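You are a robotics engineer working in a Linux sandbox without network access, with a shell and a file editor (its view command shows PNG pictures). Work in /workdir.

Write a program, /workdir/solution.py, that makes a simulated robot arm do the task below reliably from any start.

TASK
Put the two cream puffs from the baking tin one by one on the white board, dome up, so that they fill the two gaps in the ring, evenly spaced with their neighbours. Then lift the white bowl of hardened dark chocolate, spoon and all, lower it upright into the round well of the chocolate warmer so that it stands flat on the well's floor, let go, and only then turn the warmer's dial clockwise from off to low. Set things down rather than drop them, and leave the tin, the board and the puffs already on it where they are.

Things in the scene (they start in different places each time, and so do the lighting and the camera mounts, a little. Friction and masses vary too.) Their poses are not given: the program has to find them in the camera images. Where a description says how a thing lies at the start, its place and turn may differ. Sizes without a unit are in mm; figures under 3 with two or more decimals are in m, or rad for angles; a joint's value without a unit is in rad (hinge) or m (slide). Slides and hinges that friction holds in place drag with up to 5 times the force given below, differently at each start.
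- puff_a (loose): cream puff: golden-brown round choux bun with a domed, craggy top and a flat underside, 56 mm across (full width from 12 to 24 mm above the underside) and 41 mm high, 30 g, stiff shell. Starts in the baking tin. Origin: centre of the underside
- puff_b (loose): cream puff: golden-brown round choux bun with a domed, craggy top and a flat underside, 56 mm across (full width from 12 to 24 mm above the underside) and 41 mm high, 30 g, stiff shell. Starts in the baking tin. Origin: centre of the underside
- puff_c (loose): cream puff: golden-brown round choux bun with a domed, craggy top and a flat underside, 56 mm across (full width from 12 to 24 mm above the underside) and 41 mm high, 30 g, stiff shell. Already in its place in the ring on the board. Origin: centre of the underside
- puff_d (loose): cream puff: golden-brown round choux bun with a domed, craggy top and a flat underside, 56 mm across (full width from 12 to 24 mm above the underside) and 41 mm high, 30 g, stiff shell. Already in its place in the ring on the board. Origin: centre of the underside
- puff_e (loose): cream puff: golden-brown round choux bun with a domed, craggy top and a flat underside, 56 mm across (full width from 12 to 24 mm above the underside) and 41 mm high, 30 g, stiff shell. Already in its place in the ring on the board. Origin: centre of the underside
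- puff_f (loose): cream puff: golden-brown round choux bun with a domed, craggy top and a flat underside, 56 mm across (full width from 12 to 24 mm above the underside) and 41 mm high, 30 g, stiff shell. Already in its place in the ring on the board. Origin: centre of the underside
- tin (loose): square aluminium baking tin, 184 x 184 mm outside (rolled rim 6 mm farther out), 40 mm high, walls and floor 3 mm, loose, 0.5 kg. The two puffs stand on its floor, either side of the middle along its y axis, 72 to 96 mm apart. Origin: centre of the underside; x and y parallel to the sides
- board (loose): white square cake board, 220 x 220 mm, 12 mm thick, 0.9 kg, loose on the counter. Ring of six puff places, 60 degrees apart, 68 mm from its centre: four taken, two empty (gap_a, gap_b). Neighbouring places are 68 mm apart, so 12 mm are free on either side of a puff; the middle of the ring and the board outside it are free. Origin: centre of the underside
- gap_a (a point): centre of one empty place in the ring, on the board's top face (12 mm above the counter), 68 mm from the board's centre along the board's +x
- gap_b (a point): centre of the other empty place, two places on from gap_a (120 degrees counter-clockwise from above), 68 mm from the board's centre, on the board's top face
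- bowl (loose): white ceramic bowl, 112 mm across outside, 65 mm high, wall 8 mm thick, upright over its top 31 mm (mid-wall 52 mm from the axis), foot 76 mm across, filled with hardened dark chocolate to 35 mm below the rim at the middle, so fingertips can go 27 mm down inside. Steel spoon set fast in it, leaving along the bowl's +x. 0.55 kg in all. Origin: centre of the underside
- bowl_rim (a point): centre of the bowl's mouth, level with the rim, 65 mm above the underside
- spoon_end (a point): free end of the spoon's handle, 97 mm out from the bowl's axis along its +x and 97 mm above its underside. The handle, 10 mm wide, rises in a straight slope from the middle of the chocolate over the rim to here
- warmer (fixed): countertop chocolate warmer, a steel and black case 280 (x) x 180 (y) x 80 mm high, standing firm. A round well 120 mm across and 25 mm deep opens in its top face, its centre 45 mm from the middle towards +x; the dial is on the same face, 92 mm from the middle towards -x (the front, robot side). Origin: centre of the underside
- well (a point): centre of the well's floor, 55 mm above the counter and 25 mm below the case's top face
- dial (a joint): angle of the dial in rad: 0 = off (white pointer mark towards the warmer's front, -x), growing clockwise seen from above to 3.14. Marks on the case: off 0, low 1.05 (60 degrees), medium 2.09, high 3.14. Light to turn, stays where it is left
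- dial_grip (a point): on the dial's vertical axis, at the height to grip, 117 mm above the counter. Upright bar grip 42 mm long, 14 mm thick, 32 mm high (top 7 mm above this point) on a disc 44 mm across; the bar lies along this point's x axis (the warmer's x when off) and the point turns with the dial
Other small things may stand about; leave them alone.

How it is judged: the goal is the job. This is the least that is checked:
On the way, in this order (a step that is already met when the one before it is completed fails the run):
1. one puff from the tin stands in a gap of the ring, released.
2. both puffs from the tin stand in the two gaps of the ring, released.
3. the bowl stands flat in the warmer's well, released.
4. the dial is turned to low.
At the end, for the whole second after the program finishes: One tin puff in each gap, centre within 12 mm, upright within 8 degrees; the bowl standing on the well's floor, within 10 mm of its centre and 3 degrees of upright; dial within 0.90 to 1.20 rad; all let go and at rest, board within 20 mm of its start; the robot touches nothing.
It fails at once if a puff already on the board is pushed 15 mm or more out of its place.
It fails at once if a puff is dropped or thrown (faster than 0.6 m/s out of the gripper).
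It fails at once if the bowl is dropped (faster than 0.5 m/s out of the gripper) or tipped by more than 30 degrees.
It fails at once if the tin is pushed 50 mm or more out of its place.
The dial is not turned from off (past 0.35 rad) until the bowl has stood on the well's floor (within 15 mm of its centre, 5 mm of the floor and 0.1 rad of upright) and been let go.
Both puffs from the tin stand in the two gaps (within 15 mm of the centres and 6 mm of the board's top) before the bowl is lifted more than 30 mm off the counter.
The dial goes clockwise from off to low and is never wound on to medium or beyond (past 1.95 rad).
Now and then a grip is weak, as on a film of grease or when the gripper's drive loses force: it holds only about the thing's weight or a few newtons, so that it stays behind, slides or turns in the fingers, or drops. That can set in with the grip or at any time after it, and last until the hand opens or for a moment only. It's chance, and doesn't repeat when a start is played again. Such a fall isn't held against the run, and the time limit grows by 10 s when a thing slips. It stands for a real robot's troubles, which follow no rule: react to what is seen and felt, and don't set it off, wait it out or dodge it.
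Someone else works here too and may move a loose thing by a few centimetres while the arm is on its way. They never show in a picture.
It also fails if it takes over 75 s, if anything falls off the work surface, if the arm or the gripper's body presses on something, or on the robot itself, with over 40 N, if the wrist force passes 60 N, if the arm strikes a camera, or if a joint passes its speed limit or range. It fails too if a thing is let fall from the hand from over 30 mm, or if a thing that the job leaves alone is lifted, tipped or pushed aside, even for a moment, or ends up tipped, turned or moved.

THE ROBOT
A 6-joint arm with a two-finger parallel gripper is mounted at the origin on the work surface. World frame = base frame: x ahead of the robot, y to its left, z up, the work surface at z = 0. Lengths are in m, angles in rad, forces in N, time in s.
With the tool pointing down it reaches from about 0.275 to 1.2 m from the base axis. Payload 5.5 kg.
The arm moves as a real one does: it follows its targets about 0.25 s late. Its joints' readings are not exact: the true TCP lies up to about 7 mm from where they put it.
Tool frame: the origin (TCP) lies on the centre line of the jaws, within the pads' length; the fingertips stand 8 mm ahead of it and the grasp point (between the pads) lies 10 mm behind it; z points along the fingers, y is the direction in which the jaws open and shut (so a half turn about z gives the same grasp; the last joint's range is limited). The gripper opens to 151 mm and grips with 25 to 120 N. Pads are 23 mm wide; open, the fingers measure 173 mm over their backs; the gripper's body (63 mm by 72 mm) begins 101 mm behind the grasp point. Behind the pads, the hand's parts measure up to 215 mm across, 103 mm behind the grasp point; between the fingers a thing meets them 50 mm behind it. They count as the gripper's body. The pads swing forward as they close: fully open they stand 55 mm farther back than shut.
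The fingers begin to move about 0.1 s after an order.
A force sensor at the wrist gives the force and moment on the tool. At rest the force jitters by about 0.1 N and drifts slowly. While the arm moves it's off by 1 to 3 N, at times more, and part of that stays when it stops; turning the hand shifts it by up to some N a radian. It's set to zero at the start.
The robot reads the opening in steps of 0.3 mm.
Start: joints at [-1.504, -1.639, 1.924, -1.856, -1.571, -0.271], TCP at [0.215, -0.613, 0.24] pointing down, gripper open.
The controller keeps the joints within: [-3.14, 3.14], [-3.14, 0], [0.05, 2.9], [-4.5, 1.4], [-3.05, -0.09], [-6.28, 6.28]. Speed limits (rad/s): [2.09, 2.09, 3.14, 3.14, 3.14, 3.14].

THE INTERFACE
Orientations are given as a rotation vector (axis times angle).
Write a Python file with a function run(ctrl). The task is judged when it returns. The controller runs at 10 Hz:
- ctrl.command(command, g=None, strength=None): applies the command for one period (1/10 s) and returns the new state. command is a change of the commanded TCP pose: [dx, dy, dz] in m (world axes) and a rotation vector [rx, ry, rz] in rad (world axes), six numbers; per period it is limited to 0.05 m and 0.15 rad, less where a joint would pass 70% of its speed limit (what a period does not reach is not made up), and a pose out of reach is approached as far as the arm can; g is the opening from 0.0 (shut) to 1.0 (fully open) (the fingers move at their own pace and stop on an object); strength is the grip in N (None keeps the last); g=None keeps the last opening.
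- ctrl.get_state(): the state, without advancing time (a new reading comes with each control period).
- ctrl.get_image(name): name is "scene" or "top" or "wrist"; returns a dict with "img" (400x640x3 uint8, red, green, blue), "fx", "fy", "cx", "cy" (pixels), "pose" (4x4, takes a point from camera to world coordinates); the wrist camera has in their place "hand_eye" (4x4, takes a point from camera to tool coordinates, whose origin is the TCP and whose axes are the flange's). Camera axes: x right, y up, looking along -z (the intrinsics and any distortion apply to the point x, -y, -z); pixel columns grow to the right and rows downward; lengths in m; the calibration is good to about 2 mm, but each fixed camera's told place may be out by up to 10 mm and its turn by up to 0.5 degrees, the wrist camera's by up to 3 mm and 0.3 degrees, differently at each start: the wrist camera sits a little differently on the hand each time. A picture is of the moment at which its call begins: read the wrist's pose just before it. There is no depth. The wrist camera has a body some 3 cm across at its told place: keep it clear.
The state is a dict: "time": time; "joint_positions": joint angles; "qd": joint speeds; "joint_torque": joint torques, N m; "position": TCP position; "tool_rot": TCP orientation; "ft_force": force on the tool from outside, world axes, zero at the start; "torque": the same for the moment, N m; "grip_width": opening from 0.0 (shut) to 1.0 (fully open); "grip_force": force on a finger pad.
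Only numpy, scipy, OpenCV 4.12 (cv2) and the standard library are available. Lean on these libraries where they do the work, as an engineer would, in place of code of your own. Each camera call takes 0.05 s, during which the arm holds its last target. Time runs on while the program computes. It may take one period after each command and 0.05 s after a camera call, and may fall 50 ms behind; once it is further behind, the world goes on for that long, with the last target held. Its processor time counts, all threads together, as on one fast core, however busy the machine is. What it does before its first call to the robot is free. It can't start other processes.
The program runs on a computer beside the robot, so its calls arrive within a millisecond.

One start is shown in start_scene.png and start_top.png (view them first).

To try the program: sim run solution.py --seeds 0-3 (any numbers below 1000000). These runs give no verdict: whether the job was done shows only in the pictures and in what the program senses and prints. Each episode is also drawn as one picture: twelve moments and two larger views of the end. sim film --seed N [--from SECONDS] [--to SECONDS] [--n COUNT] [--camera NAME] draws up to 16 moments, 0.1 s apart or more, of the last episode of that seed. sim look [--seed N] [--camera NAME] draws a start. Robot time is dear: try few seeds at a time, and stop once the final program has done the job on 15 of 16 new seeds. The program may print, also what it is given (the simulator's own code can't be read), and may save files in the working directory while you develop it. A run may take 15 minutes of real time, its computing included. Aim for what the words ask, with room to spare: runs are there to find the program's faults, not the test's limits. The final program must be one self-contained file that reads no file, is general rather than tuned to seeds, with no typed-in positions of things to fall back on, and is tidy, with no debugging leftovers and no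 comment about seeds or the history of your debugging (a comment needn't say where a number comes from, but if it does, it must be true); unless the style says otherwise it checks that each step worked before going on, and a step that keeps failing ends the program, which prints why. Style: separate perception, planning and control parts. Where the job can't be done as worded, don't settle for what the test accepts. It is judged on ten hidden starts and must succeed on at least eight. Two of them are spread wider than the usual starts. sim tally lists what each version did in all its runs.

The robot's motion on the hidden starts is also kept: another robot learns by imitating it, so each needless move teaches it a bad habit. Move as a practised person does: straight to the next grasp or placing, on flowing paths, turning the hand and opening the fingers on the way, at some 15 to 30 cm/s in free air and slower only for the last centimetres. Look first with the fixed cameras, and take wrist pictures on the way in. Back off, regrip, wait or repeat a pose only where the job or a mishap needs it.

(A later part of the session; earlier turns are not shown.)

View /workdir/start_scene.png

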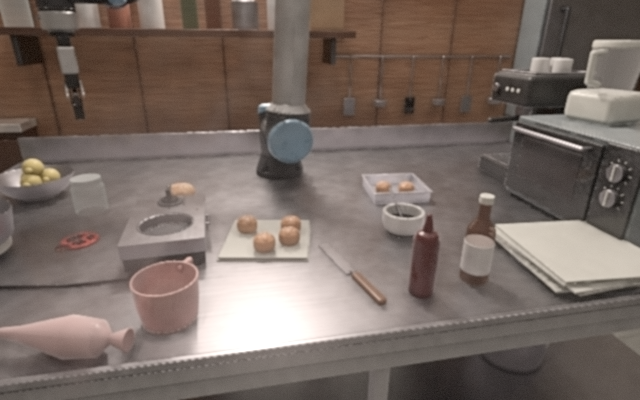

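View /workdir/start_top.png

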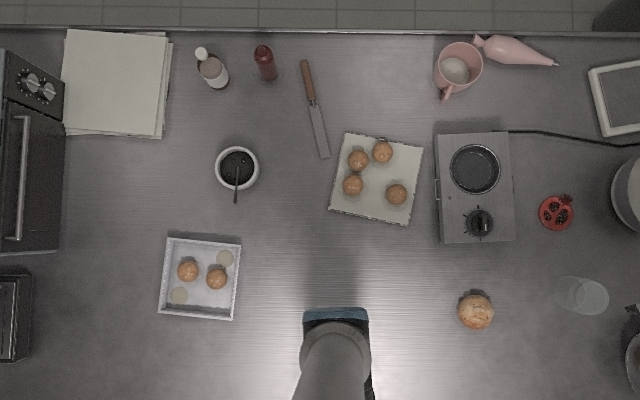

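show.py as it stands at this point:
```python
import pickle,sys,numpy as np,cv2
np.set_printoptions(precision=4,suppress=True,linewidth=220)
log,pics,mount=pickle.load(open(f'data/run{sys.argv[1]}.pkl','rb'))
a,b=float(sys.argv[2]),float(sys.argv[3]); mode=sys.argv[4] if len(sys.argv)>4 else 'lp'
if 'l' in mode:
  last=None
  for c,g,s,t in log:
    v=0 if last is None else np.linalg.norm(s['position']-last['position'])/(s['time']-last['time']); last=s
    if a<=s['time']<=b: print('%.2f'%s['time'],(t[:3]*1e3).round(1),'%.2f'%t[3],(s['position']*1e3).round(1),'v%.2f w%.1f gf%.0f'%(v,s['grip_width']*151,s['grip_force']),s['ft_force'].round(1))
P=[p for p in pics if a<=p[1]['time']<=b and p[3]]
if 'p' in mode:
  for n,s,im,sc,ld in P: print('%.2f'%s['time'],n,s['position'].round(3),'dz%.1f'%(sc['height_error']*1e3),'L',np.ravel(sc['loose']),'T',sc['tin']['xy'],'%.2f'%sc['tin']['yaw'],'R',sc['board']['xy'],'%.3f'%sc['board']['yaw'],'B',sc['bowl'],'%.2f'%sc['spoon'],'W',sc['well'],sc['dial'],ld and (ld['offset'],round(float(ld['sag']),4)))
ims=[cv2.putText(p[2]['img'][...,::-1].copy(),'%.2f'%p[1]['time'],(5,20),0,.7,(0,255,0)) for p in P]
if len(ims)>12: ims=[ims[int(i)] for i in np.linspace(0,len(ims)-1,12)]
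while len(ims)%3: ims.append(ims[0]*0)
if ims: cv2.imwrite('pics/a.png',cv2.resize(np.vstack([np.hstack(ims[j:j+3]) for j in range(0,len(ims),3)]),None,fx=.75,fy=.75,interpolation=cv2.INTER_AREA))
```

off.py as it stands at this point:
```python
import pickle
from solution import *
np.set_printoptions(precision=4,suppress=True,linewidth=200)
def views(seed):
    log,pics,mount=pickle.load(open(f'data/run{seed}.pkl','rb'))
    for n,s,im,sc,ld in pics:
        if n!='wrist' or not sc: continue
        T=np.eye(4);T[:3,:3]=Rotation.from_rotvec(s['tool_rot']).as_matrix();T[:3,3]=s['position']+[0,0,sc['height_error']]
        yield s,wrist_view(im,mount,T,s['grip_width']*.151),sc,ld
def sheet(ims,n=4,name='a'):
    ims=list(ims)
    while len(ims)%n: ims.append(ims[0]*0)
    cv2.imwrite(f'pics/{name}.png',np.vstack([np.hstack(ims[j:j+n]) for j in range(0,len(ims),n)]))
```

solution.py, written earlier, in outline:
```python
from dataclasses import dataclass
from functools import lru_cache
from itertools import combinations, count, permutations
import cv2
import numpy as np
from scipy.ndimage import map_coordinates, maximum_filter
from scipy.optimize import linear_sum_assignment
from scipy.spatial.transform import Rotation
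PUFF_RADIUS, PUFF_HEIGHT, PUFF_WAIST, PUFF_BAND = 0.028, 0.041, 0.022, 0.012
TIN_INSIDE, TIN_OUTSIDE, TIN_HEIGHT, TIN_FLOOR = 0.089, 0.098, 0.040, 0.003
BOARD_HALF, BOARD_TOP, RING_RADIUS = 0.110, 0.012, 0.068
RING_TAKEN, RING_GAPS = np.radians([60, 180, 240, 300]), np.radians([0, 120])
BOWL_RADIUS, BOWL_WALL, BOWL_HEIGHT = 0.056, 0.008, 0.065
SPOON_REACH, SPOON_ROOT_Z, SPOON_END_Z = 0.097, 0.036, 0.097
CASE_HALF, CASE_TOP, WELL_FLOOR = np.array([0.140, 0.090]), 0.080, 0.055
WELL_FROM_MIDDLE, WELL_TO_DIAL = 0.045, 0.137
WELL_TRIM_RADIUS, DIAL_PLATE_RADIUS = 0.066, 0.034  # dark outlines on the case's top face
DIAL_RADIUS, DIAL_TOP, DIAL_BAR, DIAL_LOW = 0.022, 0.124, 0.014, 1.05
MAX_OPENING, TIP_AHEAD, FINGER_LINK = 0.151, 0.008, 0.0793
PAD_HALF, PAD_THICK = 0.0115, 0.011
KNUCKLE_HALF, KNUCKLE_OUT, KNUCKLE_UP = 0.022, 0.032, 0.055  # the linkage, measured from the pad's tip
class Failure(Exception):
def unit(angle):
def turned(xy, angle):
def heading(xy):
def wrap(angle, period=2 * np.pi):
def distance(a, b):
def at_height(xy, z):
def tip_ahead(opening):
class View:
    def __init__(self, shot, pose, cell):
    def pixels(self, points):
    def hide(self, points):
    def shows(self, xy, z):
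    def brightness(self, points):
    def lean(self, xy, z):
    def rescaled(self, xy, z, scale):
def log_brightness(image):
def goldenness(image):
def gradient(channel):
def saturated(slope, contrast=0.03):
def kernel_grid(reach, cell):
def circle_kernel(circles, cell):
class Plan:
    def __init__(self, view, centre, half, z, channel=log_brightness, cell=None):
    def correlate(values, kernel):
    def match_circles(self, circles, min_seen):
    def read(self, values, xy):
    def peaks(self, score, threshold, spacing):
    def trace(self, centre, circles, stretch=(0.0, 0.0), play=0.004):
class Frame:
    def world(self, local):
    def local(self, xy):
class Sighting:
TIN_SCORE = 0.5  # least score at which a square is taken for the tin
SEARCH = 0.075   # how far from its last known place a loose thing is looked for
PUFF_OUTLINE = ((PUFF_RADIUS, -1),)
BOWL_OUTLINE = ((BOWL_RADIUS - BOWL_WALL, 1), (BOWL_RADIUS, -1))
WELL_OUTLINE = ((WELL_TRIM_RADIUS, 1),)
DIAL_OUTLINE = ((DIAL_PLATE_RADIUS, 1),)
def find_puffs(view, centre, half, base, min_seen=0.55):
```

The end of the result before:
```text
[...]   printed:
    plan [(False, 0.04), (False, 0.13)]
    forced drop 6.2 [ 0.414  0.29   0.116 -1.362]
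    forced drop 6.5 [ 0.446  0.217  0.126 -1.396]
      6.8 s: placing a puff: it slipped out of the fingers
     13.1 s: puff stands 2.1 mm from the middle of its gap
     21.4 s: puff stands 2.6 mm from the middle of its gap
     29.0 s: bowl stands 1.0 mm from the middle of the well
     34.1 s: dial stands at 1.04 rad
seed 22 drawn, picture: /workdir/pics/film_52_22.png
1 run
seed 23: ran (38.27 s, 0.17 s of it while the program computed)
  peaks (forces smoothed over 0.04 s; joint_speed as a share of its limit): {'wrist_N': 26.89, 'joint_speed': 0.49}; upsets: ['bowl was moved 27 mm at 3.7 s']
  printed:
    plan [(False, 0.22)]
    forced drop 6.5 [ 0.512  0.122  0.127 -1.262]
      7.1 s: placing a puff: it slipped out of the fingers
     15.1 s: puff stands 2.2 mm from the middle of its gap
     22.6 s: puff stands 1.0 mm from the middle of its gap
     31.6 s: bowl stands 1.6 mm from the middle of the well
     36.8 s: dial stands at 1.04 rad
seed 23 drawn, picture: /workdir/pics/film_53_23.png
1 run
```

```bash
cd /workdir; sim film --seed 21 --from 6.5 --to 7.2 --n 8 --camera wrist; python3 show.py 20 6.2 9 l; python3 show.py 23 6.4 12 p | cut -c1-120; cp pics/a.png pics/b.png;  python3 show.py 20 6.4 12 p | cut -c1-120
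```

```text
picture: /workdir/pics/part_0_21.png
6.29 [516.6 169.1 126.6] -1.34 [486.9 226.5 123.4] v0.26 w54.8 gf26 [-1.5  2.3  1.1]
6.39 [530.  144.6 126.6] -1.36 [499.8 203.1 125.1] v0.27 w54.8 gf26 [-1.2  1.7  0.4]
6.49 [543.4 120.  126.6] -1.38 [513.  179.1 125.9] v0.27 w54.8 gf26 [-0.3 -0.9 -1. ]
6.59 [556.9  95.5 126.6] -1.41 [526.4 154.9 126.4] v0.28 w60.6 gf0 [ 1.4 -1.3 -1.5]
6.69 [570.3  70.9 126.6] -1.43 [539.7 130.5 126.6] v0.28 w60.6 gf0 [-1.   1.9  0.8]
6.79 [583.7  46.4 126.6] -1.45 [553.1 106.  126.7] v0.28 w46.4 gf0 [-0.7  1.3 -0.4]
6.89 [563.1  86.4 126.7] -1.42 [565.3  83.6 126.8] v0.26 w43.9 gf0 [ 2.3 -3.8  1.1]
6.99 [553.1 106.  126.7] -1.40 [567.8  78.6 126.8] v0.06 w43.9 gf0 [ 0.8 -2.2  1. ]
7.09 [553.1 106.  126.7] -1.40 [563.3  87.  126.7] v0.10 w43.9 gf0 [ 0.1  0.4 -0.2]
7.19 [553.1 106.  126.7] -1.40 [558.8  95.6 126.7] v0.10 w43.9 gf0 [1.2 1.2 0.6]
7.29 [553.1 106.  126.7] -1.40 [556.  100.8 126.7] v0.06 w43.9 gf0 [ 0.   1.1 -0.3]
7.39 [553.1 106.  126.7] -1.40 [554.5 103.5 126.7] v0.03 w43.9 gf0 [-0.   0.4  0. ]
7.49 [553.1 106.  126.7] -1.40 [553.7 104.8 126.7] v0.02 w43.9 gf0 [0.1 0.2 0.6]
7.59 [553.1 106.  126.7] -1.40 [553.4 105.5 126.7] v0.01 w58.1 gf0 [-0.1  0.1 -0. ]
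7.69 [553.1 106.  126.7] -1.40 [553.2 105.8 126.7] v0.00 w74.0 gf0 [0.  0.2 0.2]
7.84 [553.1 106.  132.7] -1.40 [553.1 106.  126.9] v0.00 w77.9 gf0 [ 0.2  0.7 -0.5]
7.94 [553.1 106.  146.7] -1.40 [552.9 106.  129. ] v0.02 w77.9 gf0 [-0.2  0.4 -0.9]
8.04 [553.1 106.  168.6] -1.40 [552.9 106.  135.4] v0.06 w77.9 gf0 [ 0.2  1.3 -0.7]
8.14 [553.1 106.  188.8] -1.40 [553.1 106.  147.6] v0.12 w77.9 gf0 [1.4 0.8 0.5]
8.24 [553.1 106.  202.4] -1.40 [553.5 105.9 163.8] v0.16 w77.9 gf0 [-0.   0.1  0.7]
8.34 [553.1 106.  211.5] -1.40 [553.7 106.  180. ] v0.16 w77.9 gf0 [-0.7  1.1  1.4]
8.44 [553.1 106.  217.6] -1.40 [553.7 105.9 193.8] v0.14 w77.9 gf0 [0.1 0.4 0.4]
8.54 [553.1 106.  220. ] -1.40 [553.6 106.  204.4] v0.11 w77.9 gf0 [-0.4 -0.3  0. ]
8.64 [553.1 106.  220. ] -1.40 [553.5 106.  211.7] v0.07 w77.9 gf0 [-0.4  0.7  0.4]
8.74 [553.1 106.  220. ] -1.40 [553.3 106.  215.9] v0.04 w77.9 gf0 [-0.2  0.1  0.3]
8.84 [553.1 106.  220. ] -1.40 [553.2 106.  218. ] v0.02 w77.9 gf0 [-0.4  0.2  0.4]
6.67 wrist [0.552 0.083 0.127] dz0.0 L [0.3245 0.3627] T [0.3193 0.3264] 1.57 R [ 0.5962 -0.0418] 0.257 B [0.5577 0.3768
7.82 wrist [0.601 0.038 0.126] dz0.0 L [0.3245 0.3627] T [0.3193 0.3264] 1.57 R [ 0.6013 -0.0385] 0.257 B [0.5577 0.3768
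8.97 wrist [0.601 0.038 0.218] dz0.0 L [0.3245 0.3627] T [0.3193 0.3264] 1.57 R [ 0.6013 -0.0385] 0.257 B [0.5577 0.3768
9.02 top [0.601 0.038 0.219] dz0.0 L [0.3245 0.3627] T [0.3193 0.3264] 1.57 R [ 0.6013 -0.0385] 0.257 B [0.5577 0.3768] 
9.87 wrist [0.573 0.112 0.138] dz0.0 L [0.3245 0.3627 0.5214 0.2392] T [0.3193 0.3264] 1.57 R [ 0.6013 -0.0385] 0.257 B 
10.12 wrist [0.56  0.143 0.108] dz0.0 L [0.3245 0.3627 0.5214 0.2392] T [0.3193 0.3264] 1.57 R [ 0.6013 -0.0385] 0.257 B
10.37 wrist [0.545 0.185 0.097] dz0.0 L [0.3245 0.3627 0.5246 0.2453] T [0.3193 0.3264] 1.57 R [ 0.6013 -0.0385] 0.257 B
10.62 wrist [0.53  0.23  0.075] dz0.0 L [0.3245 0.3627 0.5245 0.247 ] T [0.3193 0.3264] 1.57 R [ 0.6013 -0.0385] 0.257 B
10.87 wrist [0.526 0.244 0.04 ] dz0.0 L [0.3245 0.3627 0.5256 0.2471] T [0.3193 0.3264] 1.57 R [ 0.6013 -0.0385] 0.257 B
7.69 wrist [0.553 0.106 0.127] dz0.0 L [0.3947 0.3779] T [0.4216 0.3373] 1.86 R [ 0.5835 -0.0785] 0.018 B [0.5139 0.2081
8.84 wrist [0.553 0.106 0.218] dz0.0 L [0.3947 0.3779] T [0.4216 0.3373] 1.86 R [ 0.5835 -0.0785] 0.018 B [0.5139 0.2081
8.89 top [0.553 0.106 0.219] dz0.0 L [0.3947 0.3779] T [0.4216 0.3373] 1.86 R [ 0.5835 -0.0785] 0.018 B [0.5139 0.2081] 
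9.94 wrist [0.647 0.226 0.157] dz0.0 L [0.3947 0.3779 0.7241 0.3296] T [0.4216 0.3373] 1.86 R [ 0.5835 -0.0785] 0.018 B 
10.19 wrist [0.675 0.264 0.144] dz0.0 L [0.3947 0.3779 0.7241 0.3296] T [0.4216 0.3373] 1.86 R [ 0.5835 -0.0785] 0.018 B
10.44 wrist [0.709 0.307 0.118] dz0.0 L [0.3947 0.3779 0.7325 0.3398] T [0.4216 0.3373] 1.86 R [ 0.5835 -0.0785] 0.018 B
10.69 wrist [0.727 0.332 0.074] dz0.0 L [0.3947 0.3779 0.7308 0.3405] T [0.4216 0.3373] 1.86 R [ 0.5835 -0.0785] 0.018 B
```

View /workdir/pics/part_0_21.png

View /workdir/pics/a.png

View /workdir/pics/b.png

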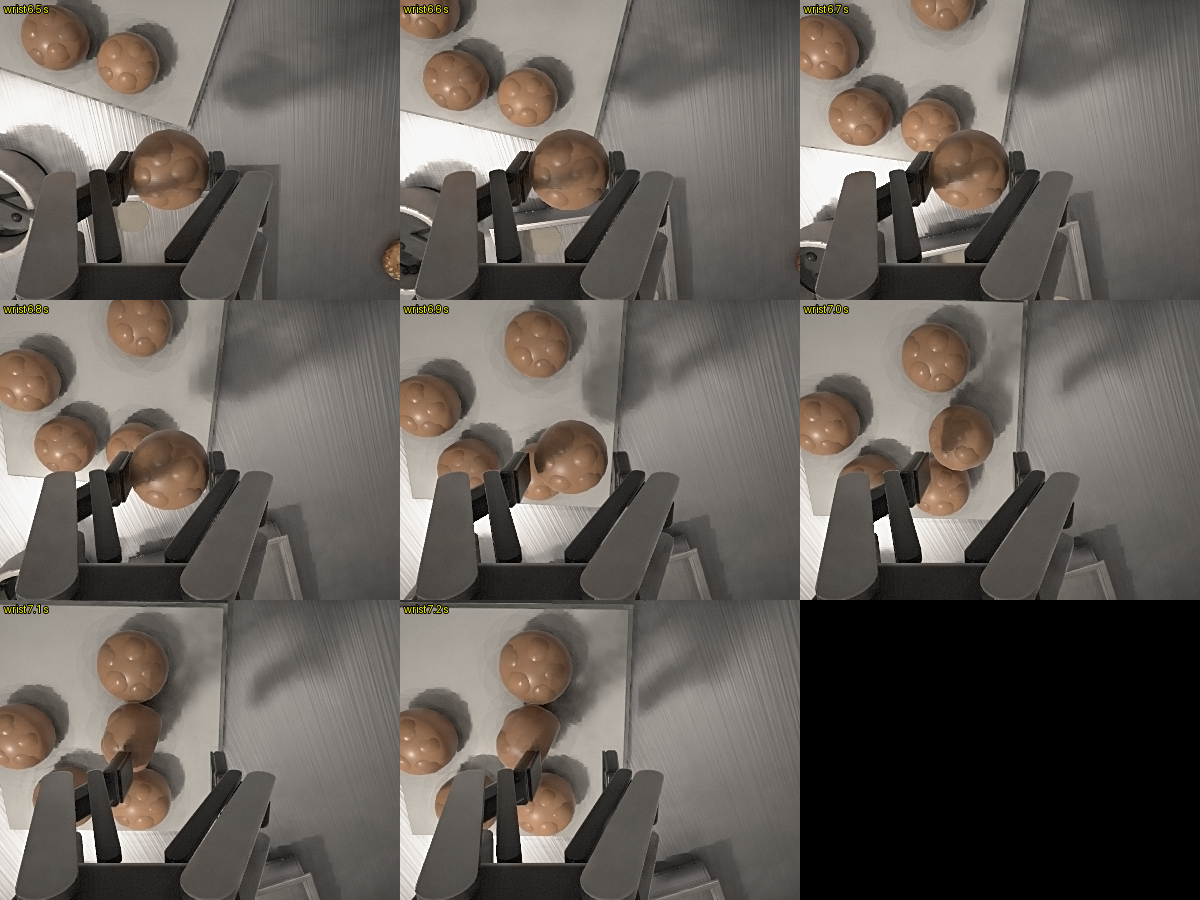

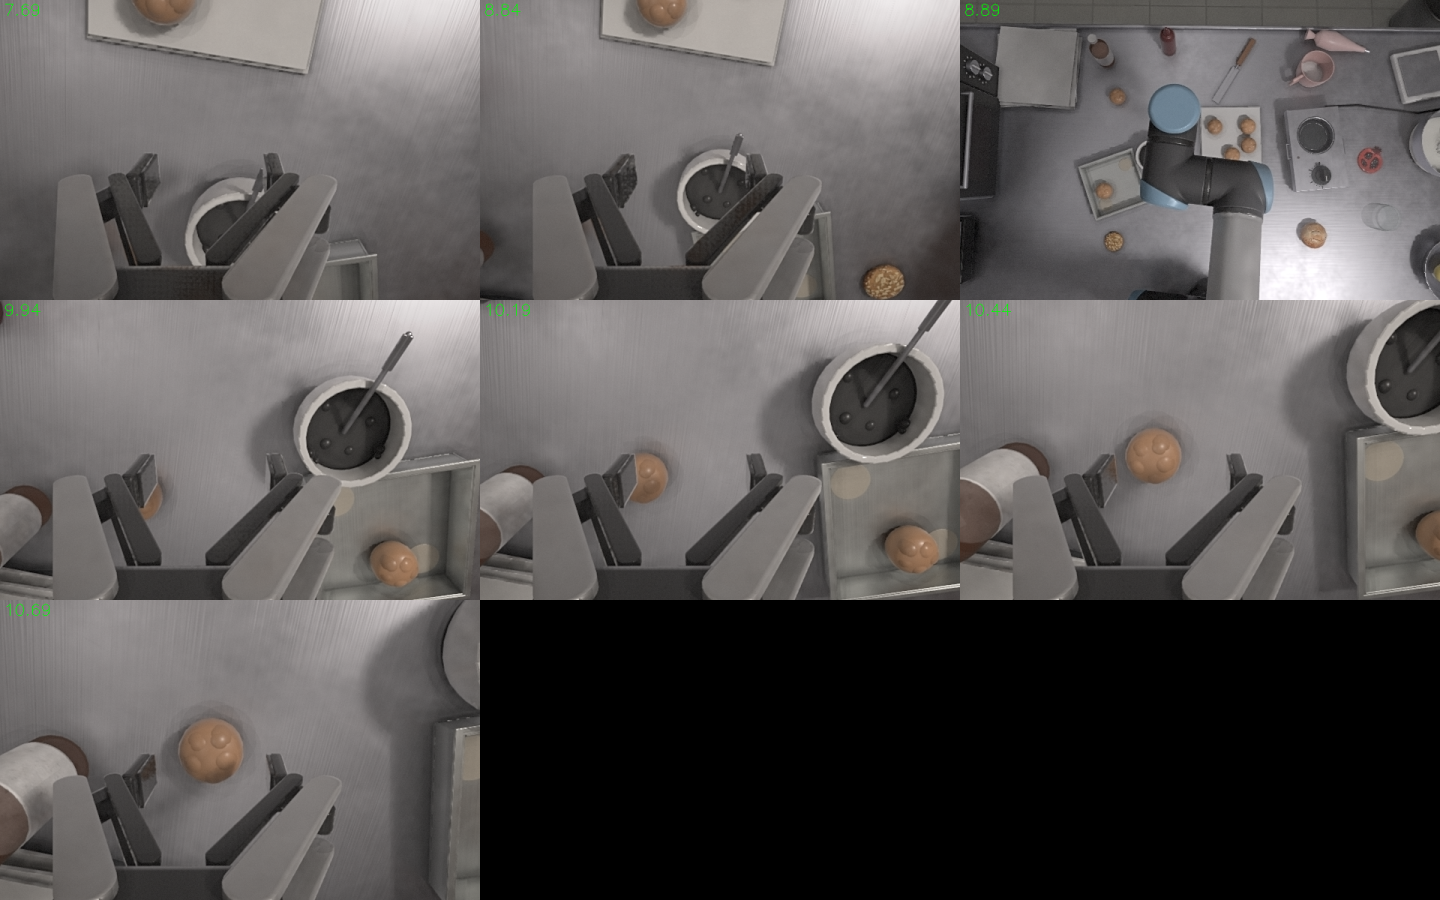

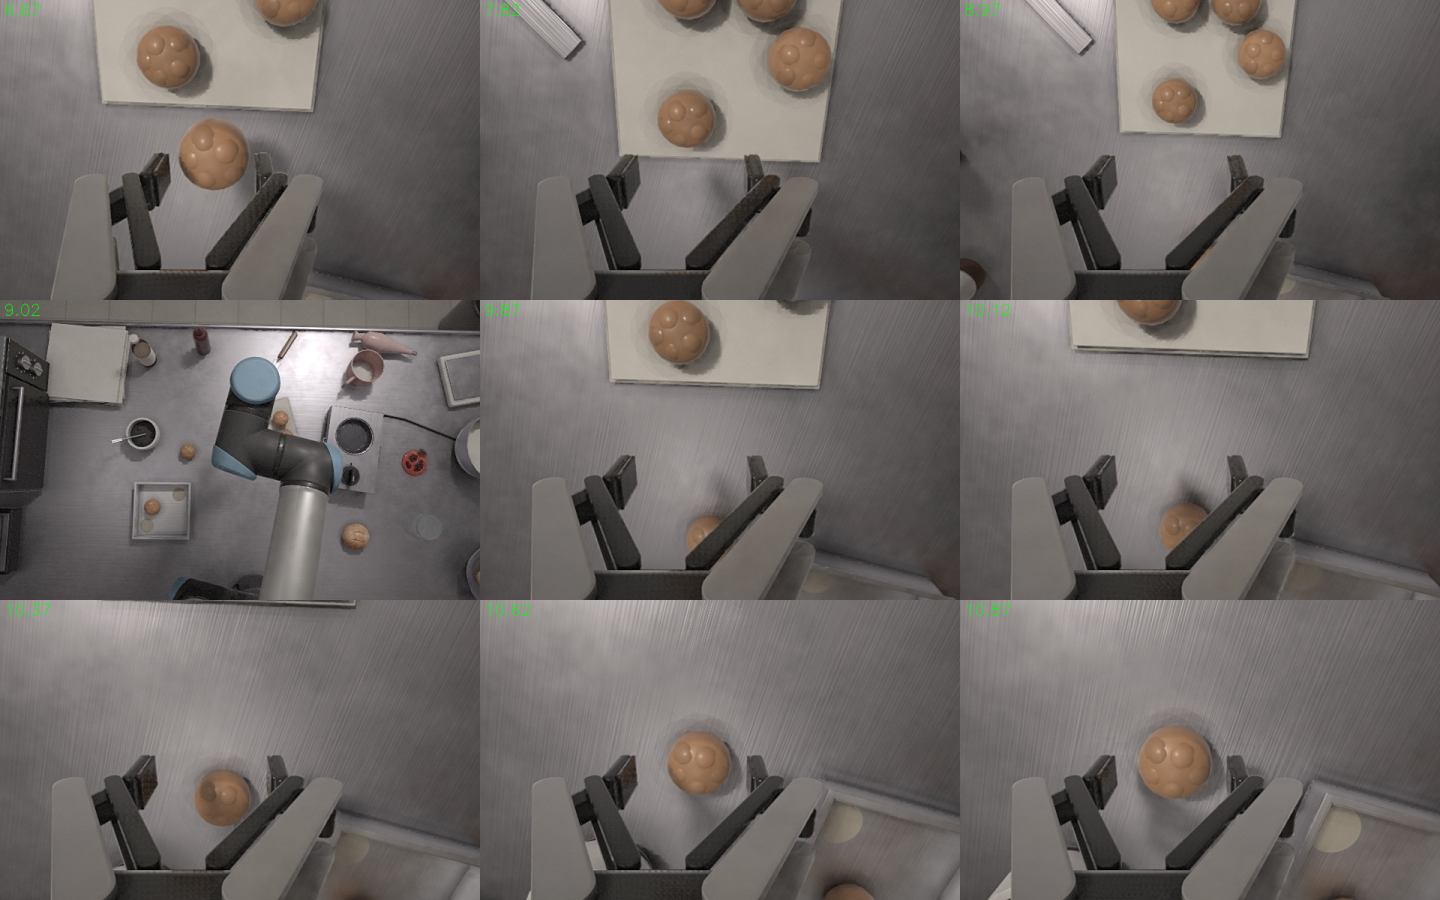

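```bash
cd /workdir; cat > t7.py <<'E'
from off import *
import solution
def sc_(v,c,z,o,ms,reach=.03):
    p=Plan(v,c,reach+o[-1][0]+.008,z); k=p.peaks(p.match_circles(o,ms),.05,.01); k=[x for x in k if distance(x[0],c)<reach]
    return '%.2f/%.2f'%(k[0][1],k[1][1] if len(k)>1 else 0) if k else '-'
for seed in list(range(12))+[20,22,23]:
    B=[];H=[];W=[];D=[];S=[];sag=[]
    for s,v,sc,ld in views(seed):
        p=s['position']; w=s['grip_width']*151
        if ld and ld['width']>.08:
            H.append(sc_(v,p[:2],p[2]+sc['height_error']-ld['below']+.065,BOWL_OUTLINE,.4,.02)); sag.append(round(ld['sag']*1e3,1))
            if distance(p[:2],sc['well'])<.2:
                see_held_bowl(v,Frame(p[:2],0),p[2]+sc['height_error'],Load(np.zeros(2),ld['below'],0,0,0,[]))
                W.append(sc_(v,sc['well'],.08,WELL_OUTLINE,.3,.04))
        elif not ld and w>130: B.append(sc_(v,sc['bowl'],.065,BOWL_OUTLINE,.55,.075))
        elif not ld and distance(p[:2],sc['dial'])<.15: D.append(sc_(v,sc['dial'],.08,DIAL_OUTLINE,.6))
    print(seed,'B',*B,'\n   H',*H,np.array(sag),'\n   W',*W,'  D',*D[:5])
E
python3 t7.py; cat > t8.py <<'E'
import pickle,sys,numpy as np,cv2
im=np.full((900,1500,3),255,'u1')
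for r,seed in enumerate(sys.argv[1:]):
    log,pics,m=pickle.load(open(f'data/run{seed}.pkl','rb'))
    t=np.array([s['time'] for _,_,s,_ in log]);P=np.array([s['position'] for _,_,s,_ in log]);v=np.r_[0,np.linalg.norm(np.diff(P,axis=0),axis=1)/np.diff(t)]
    yaw=np.array([x[3][3] for x in log]);w=np.array([s['grip_width'] for _,_,s,_ in log])
    for y,c in((v*900,(255,0,0)),(P[:,2]*1000,(0,150,0)),(150+(yaw-yaw[0])*40,(0,0,255)),(w*60,(0,0,0))):
        cv2.polylines(im,[np.c_[t*45,300*(r+1)-5-y].astype('i4')],False,c,1,cv2.LINE_AA)
cv2.imwrite('pics/a.png',im)
E
python3 t8.py 4 6 8
```

View /workdir/pics/a.png

```text
0 B 0.41/0.14 0.49/0.14 0.60/0.16 0.56/0.17 
   H 0.56/0.05 0.68/0.00 0.77/0.17 0.66/0.00 0.72/0.00 [0.  0.4 0.9 1.2 1. ] 
   W 0.86/0.08 0.80/0.17 0.83/0.24 0.86/0.21   D - 0.48/0.00 0.67/0.00 0.79/0.42 0.77/0.47
1 B 0.81/0.16 0.87/0.12 0.87/0.11 0.76/0.17 
   H 0.67/0.19 0.77/0.00 0.79/0.00 0.72/0.00 0.69/0.00 [ 0.  -0.2  0.3 -0.1  0.6] 
   W 0.78/0.12 0.83/0.00 0.84/0.21 0.82/0.16   D - 0.49/0.32 0.66/0.25 0.79/0.67 0.77/0.62
2 B 0.73/0.17 0.59/0.17 0.60/0.17 0.61/0.17 
   H 0.60/0.20 0.70/0.00 0.78/0.00 0.83/0.00 0.87/0.00 [0.  1.3 1.8 1.8 2.5] 
   W 0.79/0.17 0.83/0.61 0.88/0.10 0.90/0.19   D 0.32/0.00 0.70/0.09 0.92/0.38 0.91/0.00 0.84/0.00
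3 B 0.47/0.28 0.56/0.23 0.50/0.19 0.53/0.25 0.59/0.34 
   H 0.44/0.19 0.69/0.14 0.73/0.12 0.68/0.00 0.81/0.00 0.85/0.00 [0.  0.7 2.5 3.3 4.1 4.1] 
   W 0.77/0.00 0.84/0.07 0.90/0.00 0.92/0.20 0.91/0.22   D 0.26/0.00 0.65/0.00 0.89/0.43 0.89/0.33 0.81/0.00
4 B 0.20/0.16 0.84/0.15 0.88/0.12 0.87/0.13 0.86/0.15 
   H 0.79/0.00 0.72/0.00 0.73/0.17 0.75/0.00 0.80/0.00 [ 0.  -0.5  0.1  0.8  0.9] 
   W 0.87/0.12 0.90/0.08 0.93/0.10 0.85/0.10   D 0.43/0.00 0.67/0.00 0.84/0.00 0.85/0.00 0.80/0.15
5 B 0.80/0.16 0.89/0.20 0.90/0.22 0.88/0.16 0.80/0.13 
   H 0.77/0.14 0.72/0.00 0.72/0.00 0.73/0.19 0.76/0.17 [ 0.  -0.2  0.3  0.1 -0.1] 
   W 0.92/0.18 0.92/0.18 0.93/0.28 0.86/0.19   D 0.43/0.00 0.70/0.00 0.91/0.00 0.92/0.00 0.87/0.00
6 B 0.73/0.20 0.86/0.16 0.83/0.11 0.83/0.13 0.76/0.12 
   H 0.76/0.13 0.77/0.00 0.78/0.16 0.82/0.00 0.86/0.00 [0.  0.9 1.4 2.4 2.2] 
   W 0.69/0.39 0.88/0.13 0.92/0.26 0.92/0.14   D 0.31/0.00 0.65/0.00 0.84/0.00 0.82/0.00 0.78/0.35
7 B 0.85/0.14 0.86/0.14 0.90/0.20 0.89/0.19 
   H 0.78/0.00 0.72/0.07 0.75/0.00 0.80/0.00 0.80/0.00 [ 0.  -0.3 -1.1  1.4  2.3] 
   W 0.74/0.19 0.82/0.28 0.84/0.25 0.84/0.24   D - 0.47/0.29 0.67/0.00 0.83/0.17 0.83/0.27
8 B 0.60/0.11 0.87/0.12 0.81/0.17 0.64/0.13 0.54/0.14 
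   H 0.69/0.00 0.60/0.22 0.68/0.10 0.75/0.09 0.74/0.10 0.80/0.09 [0.  1.  1.  2.2 4.4 4.7] 
   W 0.85/0.00 0.86/0.00 0.88/0.13 0.89/0.13 0.90/0.25   D - 0.82/0.44 0.55/0.48 0.81/0.00 0.80/0.00
9 B 0.92/0.15 0.89/0.13 0.89/0.13 0.87/0.13 0.80/0.16 
   H 0.80/0.18 0.79/0.19 0.77/0.16 0.80/0.00 0.83/0.00 [0.  0.3 0.5 0.1 0.7] 
   W 0.75/0.18 0.85/0.20 0.91/0.20 0.91/0.27   D 0.29/0.23 0.68/0.00 0.91/0.00 0.90/0.00 0.82/0.00
10 B 0.88/0.19 0.88/0.15 0.90/0.15 0.89/0.16 0.86/0.15 
   H 0.79/0.00 0.78/0.00 0.79/0.00 0.79/0.00 0.82/0.00 [ 0.  -2.  -0.6  0.4  0.2] 
   W 0.90/0.00 0.89/0.05 0.92/0.34 0.84/0.20   D 0.50/0.00 0.73/0.22 0.81/0.00 0.87/0.34 0.80/0.00
11 B 0.48/0.13 0.83/0.20 0.87/0.18 0.87/0.21 
   H 0.76/0.17 0.74/0.00 0.74/0.00 0.76/0.00 0.81/0.00 [ 0.  -0.2 -0.6 -0.4 -0.4] 
   W 0.68/0.00 0.83/0.79 0.91/0.10 0.90/0.16   D 0.35/0.00 0.67/0.00 0.89/0.00 0.89/0.00 0.83/0.00
20 B 0.46/0.12 0.79/0.18 0.81/0.16 0.78/0.16 0.72/0.17 0.83/0.17 0.83/0.17 0.82/0.19 0.78/0.16 
   H 0.68/0.00 0.66/0.00 0.65/0.00 0.57/0.10 0.57/0.10 0.61/0.11 0.67/0.11 [0.  0.  0.5 1.4 3.2 4.1 6.1] 
   W 0.74/0.00 0.78/0.00 0.81/0.24 0.83/0.19 0.82/0.31   D - 0.52/0.00 0.63/0.00 0.74/0.00 0.73/0.00
22 B 0.88/0.17 0.87/0.17 0.86/0.16 0.82/0.15 
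   H 0.66/0.25 0.66/0.00 0.70/0.13 0.76/0.13 [ 0.  -0.4 -1.  -1.1] 
   W 0.86/0.00 0.89/0.18 0.91/0.11   D - 0.54/0.00 0.73/0.21 0.81/0.22 0.81/0.38
23 B 0.54/0.31 0.87/0.16 0.88/0.18 0.87/0.21 0.85/0.16 
   H 0.87/0.14 0.41/0.37 0.44/0.00 0.37/0.00 0.33/0.00 0.47/0.00 [0.  0.4 0.4 1.4 0.9 1.8] 
   W 0.76/0.15 0.81/0.09 0.80/0.19 0.89/0.12 0.91/0.22   D 0.31/0.29 0.64/0.00 0.88/0.00 0.85/0.00 0.75/0.45
```

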